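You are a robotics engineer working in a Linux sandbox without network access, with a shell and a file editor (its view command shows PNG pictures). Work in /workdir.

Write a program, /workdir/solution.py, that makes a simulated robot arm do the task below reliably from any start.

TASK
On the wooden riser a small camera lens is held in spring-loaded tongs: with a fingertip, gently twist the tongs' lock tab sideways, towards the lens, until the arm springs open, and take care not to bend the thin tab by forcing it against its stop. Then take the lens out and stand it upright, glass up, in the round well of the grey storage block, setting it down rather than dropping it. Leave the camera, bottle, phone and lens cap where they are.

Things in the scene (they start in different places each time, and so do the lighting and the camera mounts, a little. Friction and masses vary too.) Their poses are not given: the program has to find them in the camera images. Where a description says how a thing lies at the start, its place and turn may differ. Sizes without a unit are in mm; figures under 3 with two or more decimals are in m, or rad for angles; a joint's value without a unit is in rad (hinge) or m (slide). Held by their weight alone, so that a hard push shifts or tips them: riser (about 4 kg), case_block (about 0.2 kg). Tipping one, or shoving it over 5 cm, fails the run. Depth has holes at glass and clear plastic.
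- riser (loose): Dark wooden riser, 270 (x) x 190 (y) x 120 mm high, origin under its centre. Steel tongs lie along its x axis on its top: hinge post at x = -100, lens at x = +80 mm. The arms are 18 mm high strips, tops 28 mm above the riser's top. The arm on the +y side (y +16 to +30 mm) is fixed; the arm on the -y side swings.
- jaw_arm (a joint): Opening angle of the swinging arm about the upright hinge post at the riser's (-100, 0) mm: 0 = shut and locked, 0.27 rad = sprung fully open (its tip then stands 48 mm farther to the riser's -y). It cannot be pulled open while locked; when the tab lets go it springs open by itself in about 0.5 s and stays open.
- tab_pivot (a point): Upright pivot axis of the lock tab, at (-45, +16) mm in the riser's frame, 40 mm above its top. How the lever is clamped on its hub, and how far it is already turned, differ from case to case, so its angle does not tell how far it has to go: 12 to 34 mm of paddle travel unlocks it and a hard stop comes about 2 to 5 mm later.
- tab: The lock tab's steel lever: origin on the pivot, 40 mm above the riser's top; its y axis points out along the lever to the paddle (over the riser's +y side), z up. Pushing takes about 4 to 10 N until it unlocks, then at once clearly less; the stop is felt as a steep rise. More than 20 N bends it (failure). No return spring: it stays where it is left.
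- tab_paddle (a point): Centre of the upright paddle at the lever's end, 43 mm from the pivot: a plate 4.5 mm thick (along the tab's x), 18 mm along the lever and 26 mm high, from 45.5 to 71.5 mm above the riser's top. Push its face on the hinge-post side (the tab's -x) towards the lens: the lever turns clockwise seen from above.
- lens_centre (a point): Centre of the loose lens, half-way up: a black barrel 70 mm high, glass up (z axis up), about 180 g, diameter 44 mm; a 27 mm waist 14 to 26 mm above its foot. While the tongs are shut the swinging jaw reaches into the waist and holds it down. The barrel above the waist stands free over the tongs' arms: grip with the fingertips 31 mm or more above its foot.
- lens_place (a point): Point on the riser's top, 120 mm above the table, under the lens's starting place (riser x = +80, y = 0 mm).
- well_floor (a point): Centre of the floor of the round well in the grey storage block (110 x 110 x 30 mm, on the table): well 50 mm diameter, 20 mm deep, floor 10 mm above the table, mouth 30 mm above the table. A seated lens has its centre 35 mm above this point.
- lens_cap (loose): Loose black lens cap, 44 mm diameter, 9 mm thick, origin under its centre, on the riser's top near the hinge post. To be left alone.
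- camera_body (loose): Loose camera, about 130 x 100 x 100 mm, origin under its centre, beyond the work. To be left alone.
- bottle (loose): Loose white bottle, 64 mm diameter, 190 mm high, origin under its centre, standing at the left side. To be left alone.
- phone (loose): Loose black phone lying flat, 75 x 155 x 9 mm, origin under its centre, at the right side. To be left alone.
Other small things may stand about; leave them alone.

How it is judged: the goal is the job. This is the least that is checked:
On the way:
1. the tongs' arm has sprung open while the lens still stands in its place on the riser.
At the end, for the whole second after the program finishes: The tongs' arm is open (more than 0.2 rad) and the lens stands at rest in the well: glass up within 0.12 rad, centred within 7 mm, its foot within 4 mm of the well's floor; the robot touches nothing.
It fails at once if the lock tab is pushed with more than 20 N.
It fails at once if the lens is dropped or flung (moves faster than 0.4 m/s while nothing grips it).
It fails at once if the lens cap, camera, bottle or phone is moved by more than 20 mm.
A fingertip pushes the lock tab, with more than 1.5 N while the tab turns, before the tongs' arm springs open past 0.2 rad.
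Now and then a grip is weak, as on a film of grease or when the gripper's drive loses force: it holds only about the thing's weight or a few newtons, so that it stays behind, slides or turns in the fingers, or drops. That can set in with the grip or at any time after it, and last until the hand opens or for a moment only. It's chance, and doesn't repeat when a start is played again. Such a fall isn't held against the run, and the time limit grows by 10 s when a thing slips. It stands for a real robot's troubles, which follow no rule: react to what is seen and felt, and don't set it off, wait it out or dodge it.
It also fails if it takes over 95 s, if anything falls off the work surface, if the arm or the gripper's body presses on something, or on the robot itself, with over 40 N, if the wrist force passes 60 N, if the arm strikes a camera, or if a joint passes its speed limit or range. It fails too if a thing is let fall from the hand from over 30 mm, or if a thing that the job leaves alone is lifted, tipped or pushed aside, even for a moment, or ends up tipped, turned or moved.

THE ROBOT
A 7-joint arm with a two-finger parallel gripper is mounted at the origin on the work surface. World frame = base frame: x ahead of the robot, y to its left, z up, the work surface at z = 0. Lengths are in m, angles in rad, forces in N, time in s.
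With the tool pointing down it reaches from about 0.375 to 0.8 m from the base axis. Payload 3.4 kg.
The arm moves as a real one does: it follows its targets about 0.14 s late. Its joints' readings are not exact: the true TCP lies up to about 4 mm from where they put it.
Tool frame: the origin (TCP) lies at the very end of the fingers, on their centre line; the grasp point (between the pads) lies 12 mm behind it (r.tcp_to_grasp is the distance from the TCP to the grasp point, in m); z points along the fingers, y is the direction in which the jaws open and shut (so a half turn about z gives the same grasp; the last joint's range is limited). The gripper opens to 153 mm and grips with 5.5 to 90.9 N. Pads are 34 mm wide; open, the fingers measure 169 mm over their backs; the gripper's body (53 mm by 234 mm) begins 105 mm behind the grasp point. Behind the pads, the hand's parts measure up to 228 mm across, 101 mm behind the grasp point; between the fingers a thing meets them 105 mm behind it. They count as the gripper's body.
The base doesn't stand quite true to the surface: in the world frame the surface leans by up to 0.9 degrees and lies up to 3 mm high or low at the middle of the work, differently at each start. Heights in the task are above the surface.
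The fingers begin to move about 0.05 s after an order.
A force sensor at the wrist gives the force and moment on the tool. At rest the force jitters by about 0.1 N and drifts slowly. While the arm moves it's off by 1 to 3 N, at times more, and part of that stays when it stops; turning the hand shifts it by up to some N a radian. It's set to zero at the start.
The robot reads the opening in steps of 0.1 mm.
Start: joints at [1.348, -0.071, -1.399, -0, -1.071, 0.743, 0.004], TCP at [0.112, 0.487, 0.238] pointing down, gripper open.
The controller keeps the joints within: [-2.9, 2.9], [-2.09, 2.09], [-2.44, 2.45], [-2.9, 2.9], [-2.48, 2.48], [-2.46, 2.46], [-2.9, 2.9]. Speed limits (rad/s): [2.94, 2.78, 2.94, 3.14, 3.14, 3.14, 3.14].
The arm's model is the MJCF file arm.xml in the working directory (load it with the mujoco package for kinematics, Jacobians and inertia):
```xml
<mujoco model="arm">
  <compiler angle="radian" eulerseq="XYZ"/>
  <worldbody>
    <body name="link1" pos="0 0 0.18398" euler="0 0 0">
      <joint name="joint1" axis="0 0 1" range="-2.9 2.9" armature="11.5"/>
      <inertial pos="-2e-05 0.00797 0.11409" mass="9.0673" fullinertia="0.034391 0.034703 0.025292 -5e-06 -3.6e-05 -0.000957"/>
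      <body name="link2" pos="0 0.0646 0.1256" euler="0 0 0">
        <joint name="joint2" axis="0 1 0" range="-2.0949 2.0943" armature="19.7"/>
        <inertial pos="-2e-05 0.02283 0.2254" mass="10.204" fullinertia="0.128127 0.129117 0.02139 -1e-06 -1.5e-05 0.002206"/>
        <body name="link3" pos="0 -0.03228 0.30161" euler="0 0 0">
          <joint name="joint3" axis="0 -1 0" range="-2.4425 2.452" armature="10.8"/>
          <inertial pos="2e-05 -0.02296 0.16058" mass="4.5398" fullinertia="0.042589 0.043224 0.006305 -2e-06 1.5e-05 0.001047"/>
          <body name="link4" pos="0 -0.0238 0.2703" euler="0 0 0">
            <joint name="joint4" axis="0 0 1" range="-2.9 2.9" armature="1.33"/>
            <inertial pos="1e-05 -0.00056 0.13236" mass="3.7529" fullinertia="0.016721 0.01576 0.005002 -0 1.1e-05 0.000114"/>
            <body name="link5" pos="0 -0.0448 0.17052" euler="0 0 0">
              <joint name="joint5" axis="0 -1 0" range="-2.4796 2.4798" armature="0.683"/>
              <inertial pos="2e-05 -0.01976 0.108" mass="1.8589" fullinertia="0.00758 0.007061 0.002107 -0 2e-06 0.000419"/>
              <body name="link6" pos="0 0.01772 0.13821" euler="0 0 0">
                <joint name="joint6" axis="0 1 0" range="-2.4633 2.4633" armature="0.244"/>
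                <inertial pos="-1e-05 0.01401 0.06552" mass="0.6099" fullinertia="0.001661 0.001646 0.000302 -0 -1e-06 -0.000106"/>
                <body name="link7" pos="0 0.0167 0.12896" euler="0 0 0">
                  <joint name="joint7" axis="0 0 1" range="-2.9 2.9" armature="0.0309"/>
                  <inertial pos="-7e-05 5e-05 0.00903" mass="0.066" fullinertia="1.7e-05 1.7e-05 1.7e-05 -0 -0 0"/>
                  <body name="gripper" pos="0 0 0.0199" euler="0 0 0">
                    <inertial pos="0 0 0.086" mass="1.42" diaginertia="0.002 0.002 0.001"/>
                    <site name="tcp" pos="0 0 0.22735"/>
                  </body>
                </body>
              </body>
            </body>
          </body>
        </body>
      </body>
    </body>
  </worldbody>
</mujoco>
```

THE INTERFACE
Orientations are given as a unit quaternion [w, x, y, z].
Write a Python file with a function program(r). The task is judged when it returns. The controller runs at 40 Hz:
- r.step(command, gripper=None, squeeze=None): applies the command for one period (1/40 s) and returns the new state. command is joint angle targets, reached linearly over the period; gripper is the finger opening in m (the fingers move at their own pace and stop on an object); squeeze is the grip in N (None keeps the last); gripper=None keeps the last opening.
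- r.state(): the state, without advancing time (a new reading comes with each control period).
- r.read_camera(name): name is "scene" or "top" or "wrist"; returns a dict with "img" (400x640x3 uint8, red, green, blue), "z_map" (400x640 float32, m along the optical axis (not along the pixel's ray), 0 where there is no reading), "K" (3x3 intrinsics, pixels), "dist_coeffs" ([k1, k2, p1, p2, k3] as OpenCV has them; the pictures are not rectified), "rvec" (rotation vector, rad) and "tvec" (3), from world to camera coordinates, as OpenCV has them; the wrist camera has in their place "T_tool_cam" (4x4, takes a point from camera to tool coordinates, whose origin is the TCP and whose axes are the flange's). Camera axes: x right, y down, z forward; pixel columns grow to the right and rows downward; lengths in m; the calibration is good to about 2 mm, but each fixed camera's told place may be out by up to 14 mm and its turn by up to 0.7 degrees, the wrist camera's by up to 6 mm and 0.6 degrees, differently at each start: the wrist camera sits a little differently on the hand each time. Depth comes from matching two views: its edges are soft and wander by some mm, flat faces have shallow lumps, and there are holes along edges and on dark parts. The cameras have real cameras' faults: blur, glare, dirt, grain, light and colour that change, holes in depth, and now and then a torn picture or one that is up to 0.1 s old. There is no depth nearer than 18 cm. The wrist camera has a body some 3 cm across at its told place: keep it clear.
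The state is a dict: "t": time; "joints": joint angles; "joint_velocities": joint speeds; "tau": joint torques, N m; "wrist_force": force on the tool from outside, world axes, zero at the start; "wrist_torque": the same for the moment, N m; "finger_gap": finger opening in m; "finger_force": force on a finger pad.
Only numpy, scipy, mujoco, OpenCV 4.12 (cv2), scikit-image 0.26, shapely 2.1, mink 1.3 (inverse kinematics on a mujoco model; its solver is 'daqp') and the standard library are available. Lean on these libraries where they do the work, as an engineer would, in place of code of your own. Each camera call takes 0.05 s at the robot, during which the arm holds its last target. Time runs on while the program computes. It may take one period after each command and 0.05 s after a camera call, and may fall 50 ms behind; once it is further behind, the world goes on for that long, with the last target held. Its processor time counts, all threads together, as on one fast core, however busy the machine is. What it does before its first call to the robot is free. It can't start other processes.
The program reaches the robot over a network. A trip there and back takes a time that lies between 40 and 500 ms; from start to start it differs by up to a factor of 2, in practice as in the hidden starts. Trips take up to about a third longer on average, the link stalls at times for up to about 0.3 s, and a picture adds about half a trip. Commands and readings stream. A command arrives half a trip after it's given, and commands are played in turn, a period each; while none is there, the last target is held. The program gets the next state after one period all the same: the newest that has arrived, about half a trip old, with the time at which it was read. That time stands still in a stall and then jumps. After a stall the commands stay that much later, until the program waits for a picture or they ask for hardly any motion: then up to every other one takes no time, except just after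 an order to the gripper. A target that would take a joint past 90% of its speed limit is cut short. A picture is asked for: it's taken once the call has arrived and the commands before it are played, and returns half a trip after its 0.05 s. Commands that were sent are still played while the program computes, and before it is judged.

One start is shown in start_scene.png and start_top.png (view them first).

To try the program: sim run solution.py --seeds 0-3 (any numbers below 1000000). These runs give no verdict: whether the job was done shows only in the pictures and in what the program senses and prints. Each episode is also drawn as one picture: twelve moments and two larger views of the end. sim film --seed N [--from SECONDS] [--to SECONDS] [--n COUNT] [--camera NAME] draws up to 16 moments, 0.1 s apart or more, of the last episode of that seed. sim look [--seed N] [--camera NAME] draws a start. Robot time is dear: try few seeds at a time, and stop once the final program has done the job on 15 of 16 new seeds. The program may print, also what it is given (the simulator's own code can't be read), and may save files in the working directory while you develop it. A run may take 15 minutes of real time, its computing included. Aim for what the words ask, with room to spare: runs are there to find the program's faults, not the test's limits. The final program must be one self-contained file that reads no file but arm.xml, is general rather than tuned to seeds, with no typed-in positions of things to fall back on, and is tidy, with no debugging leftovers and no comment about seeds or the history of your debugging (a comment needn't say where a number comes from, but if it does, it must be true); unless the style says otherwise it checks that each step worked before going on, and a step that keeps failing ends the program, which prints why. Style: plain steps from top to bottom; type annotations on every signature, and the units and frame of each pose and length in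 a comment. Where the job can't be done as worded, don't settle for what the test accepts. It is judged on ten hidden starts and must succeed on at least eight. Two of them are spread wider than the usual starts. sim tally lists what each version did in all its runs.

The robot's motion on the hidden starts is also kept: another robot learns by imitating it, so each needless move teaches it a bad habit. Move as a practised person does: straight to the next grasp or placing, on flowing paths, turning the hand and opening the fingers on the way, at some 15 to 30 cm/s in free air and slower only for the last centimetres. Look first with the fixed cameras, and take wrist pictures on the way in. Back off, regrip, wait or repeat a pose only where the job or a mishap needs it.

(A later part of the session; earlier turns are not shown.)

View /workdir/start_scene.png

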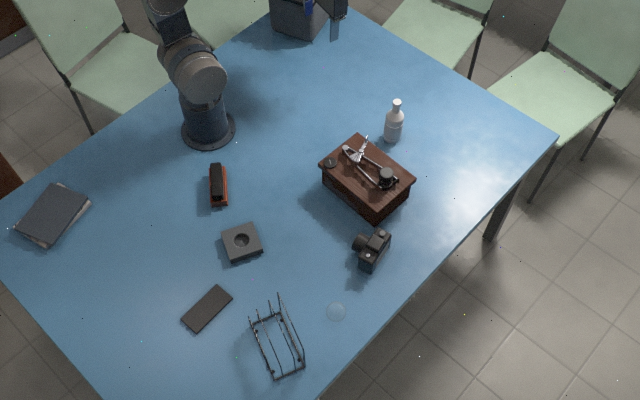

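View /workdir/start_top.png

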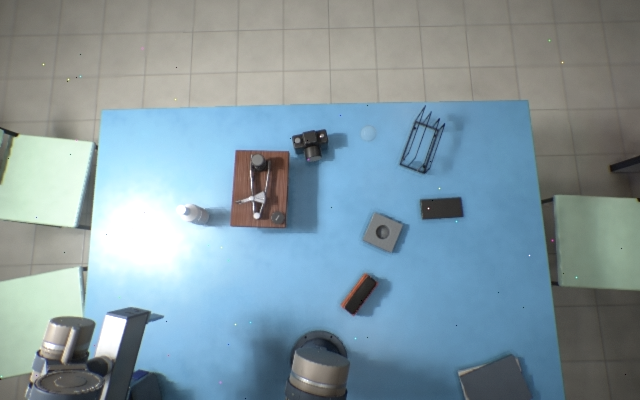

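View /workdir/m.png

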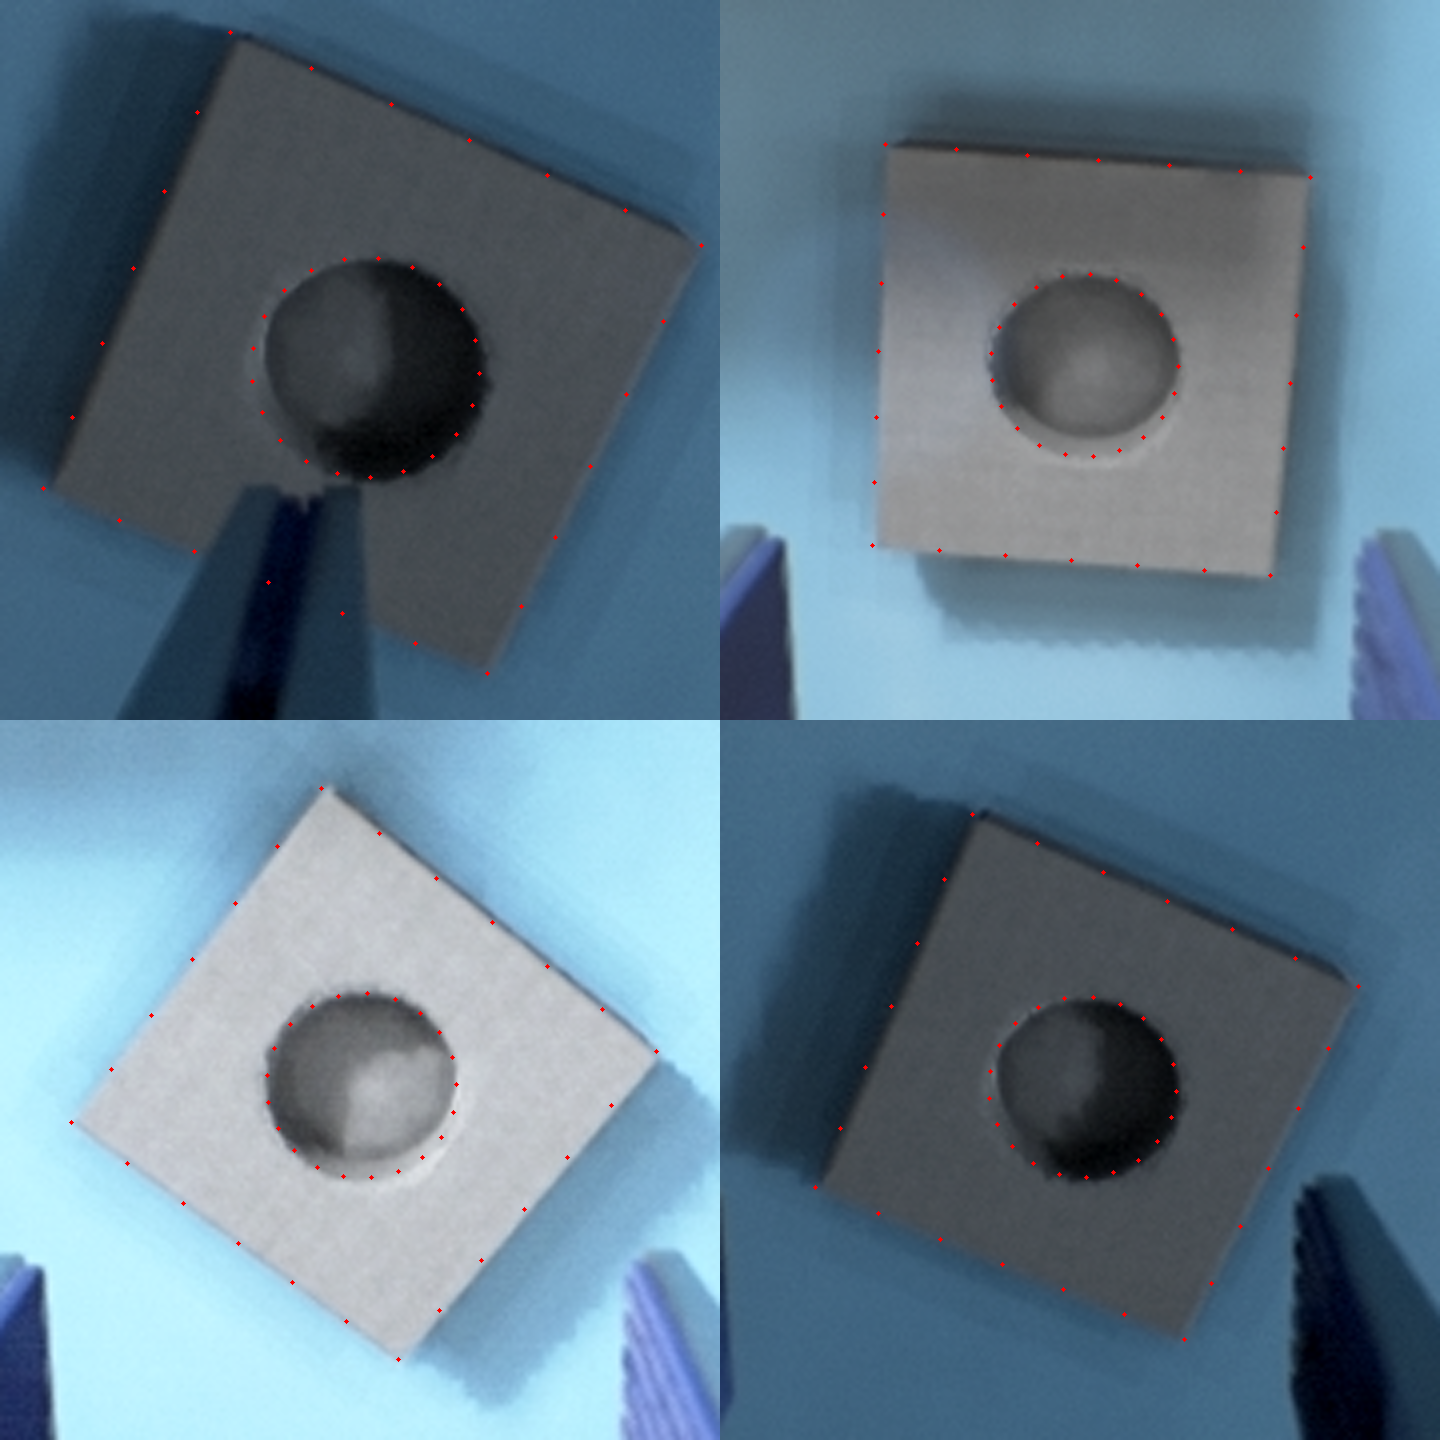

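```bash
cd /workdir; python mkdev.py; sim run dev.py --seeds 0-3
```

```text
seed 0: ran (18.05 s, 0.39 s of it while the program computed)
  peaks (forces smoothed over 0.04 s; joint_speed as a share of its limit): {'wrist_N': 17.87, 'joint_speed': 0.5}
  printed:
    0.0-0.0 survey ['.', array([ 0.545 ,  0.13  , -0.6109, -0.0035,  0.01  ,  0.1285]), array([ 0.575 , -0.21  ,  0.1745, -0.0035,  0.01  ,  0.035 ])]
    3.3-3.3 fingertip_error [ 0.0029 -0.0023 -0.0018]
    3.3-3.3 fit_face [ 0.5334  0.1331 -0.6341 -0.0029  0.015   0.1226]
    3.3-3.3 lever_angle 1.5744047694772658
    3.3-7.5 push_tab None
    8.9-8.9 fit_face [ 0.5334  0.1311 -0.6217 -0.0037  0.0137  0.1228]
    8.9-8.9 jaw_opening 0.2678623163289215
    8.9-8.9 standing_lens [ 0.6004  0.0845  0.122  -0.0078 -0.0253  0.9997]
    8.9-10.4 grasp [-0.0011  0.0004  0.04    0.025  -0.0087 -0.9997]
    10.4-12.5 carry True
    12.9-12.9 fit_face [ 0.5701 -0.2108  0.2762 -0.0006  0.0103  0.0305]
    12.9-12.9 held_lens [ 0.0005  0.0005  0.0392  0.005  -0.0037 -1.    ]
    12.9-15.2 lower True
    16.7-16.7 standing_lens [ 0.5704 -0.2085  0.0096 -0.015  -0.034   0.9993]
    DONE
    tag 215305.29 min grip -1
seed 1: ran (19.53 s, 0.47 s of it while the program computed)
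  peaks (forces smoothed over 0.04 s; joint_speed as a share of its limit): {'wrist_N': 23.25, 'joint_speed': 0.41}
  printed:
    0.0-0.0 survey ['.', array([ 0.52  , -0.085 ,  0.3491, -0.0169,  0.0096,  0.1127]), array([ 0.52  ,  0.23  ,  1.3963, -0.0169,  0.0096,  0.0257])]
    3.8-3.8 fingertip_error [ 0.0018  0.0034 -0.0017]
    3.8-3.8 fit_face [ 0.5311 -0.1084  0.3097 -0.0056 -0.0048  0.1204]
    3.8-3.8 lever_angle 1.671243962939188
    3.8-8.9 push_tab None
    10.4-10.4 fit_face [ 0.5312 -0.1087  0.3181 -0.0068 -0.0043  0.119 ]
    10.4-10.4 jaw_opening 0.2615962547083474
    10.4-10.4 standing_lens [ 0.6082 -0.0827  0.118   0.0242 -0.0015  0.9997]
    10.4-11.9 grasp [-0.0004  0.001   0.04    0.0088 -0.0226 -0.9997]
    11.9-13.9 carry True
    14.3-14.3 fit_face [ 0.5316  0.2068  1.462  -0.0053 -0.0014  0.0295]
    14.3-14.3 held_lens [ 0.0002  0.0005  0.0392 -0.0117 -0.0044 -0.9999]
    14.3-16.6 lower True
    18.1-18.1 standing_lens [ 0.5299  0.2075  0.0085  0.02   -0.0157  0.9997]
    DONE
    tag 215306.60 min grip -1
seed 2: ran (20.77 s, 0.38 s of it while the program computed)
  peaks (forces smoothed over 0.04 s; joint_speed as a share of its limit): {'wrist_N': 34.14, 'joint_speed': 0.36}
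  printed:
    0.0-0.0 survey ['.', array([ 0.55  ,  0.155 , -0.5236,  0.0066,  0.0127,  0.1276]), array([ 0.565 , -0.09  ,  1.0472,  0.0066,  0.0127,  0.0346])]
    3.3-3.3 fingertip_error [ 0.0038 -0.0017  0.0004]
    3.3-3.3 fit_face [ 0.5406  0.1567 -0.5086  0.0125  0.0117  0.1206]
    3.3-3.3 lever_angle 2.074878744441947
    3.3-9.6 push_tab None
    11.2-11.2 fit_face [ 0.5398  0.1553 -0.4949  0.0095  0.0103  0.1189]
    11.2-11.2 jaw_opening 0.2689878952214375
    11.2-11.2 standing_lens [ 0.612   0.1173  0.1192 -0.0139 -0.0298  0.9995]
    11.2-12.7 grasp [-0.0015  0.0001  0.04    0.0328 -0.0024 -0.9995]
    12.7-14.6 carry True
    15.0-15.0 fit_face [ 0.556  -0.0963  1.023   0.0168  0.007   0.0277]
    15.0-15.0 held_lens [-0.0004 -0.0003  0.0391  0.0038  0.0101 -0.9999]
    15.0-17.6 lower True
    19.4-19.4 standing_lens [ 0.556  -0.0952  0.0068 -0.0113 -0.0317  0.9994]
    DONE
    tag 215308.35 min grip -1
seed 3: ran (20.25 s, 0.39 s of it while the program computed)
  peaks (forces smoothed over 0.04 s; joint_speed as a share of its limit): {'wrist_N': 16.82, 'joint_speed': 0.42}
  printed:
    0.0-0.0 survey ['.', array([ 0.535 , -0.16  ,  0.    ,  0.0131, -0.0039,  0.1266]), array([ 0.575 ,  0.2   ,  1.0472,  0.0131, -0.0039,  0.0357])]
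    3.9-3.9 fingertip_error [-0.0008 -0.0007 -0.0027]
    3.9-3.9 fit_face [ 0.5365 -0.1552 -0.0142  0.0184  0.0013  0.1161]
    3.9-3.9 lever_angle 1.8798610395413164
    3.9-9.6 push_tab None
    11.0-11.0 fit_face [ 0.5351 -0.1547 -0.0044  0.0158  0.0011  0.1153]
    11.0-11.0 jaw_opening 0.26500984741254224
    11.0-11.0 standing_lens [ 0.6172 -0.1537  0.1166 -0.0174 -0.0254  0.9995]
    11.0-12.5 grasp [-0.0012 -0.0008  0.04    0.0257  0.017  -0.9995]
    12.5-14.6 carry True
    15.2-15.2 fit_face [0.5764 0.2116 1.1589 0.0153 0.004  0.0281]
    15.2-15.2 held_lens [ 0.0003 -0.0003  0.0392 -0.0044  0.0202 -0.9998]
    15.2-17.4 lower True
    18.9-18.9 standing_lens [ 0.5754  0.2114  0.0072 -0.0183 -0.0125  0.9998]
    DONE
    tag 215307.59 min grip -1
seed 0 drawn, picture: /workdir/pics/film_22_0.png
seed 1 drawn, picture: /workdir/pics/film_22_1.png
seed 2 drawn, picture: /workdir/pics/film_22_2.png
seed 3 drawn, picture: /workdir/pics/film_22_3.png
4 run
```

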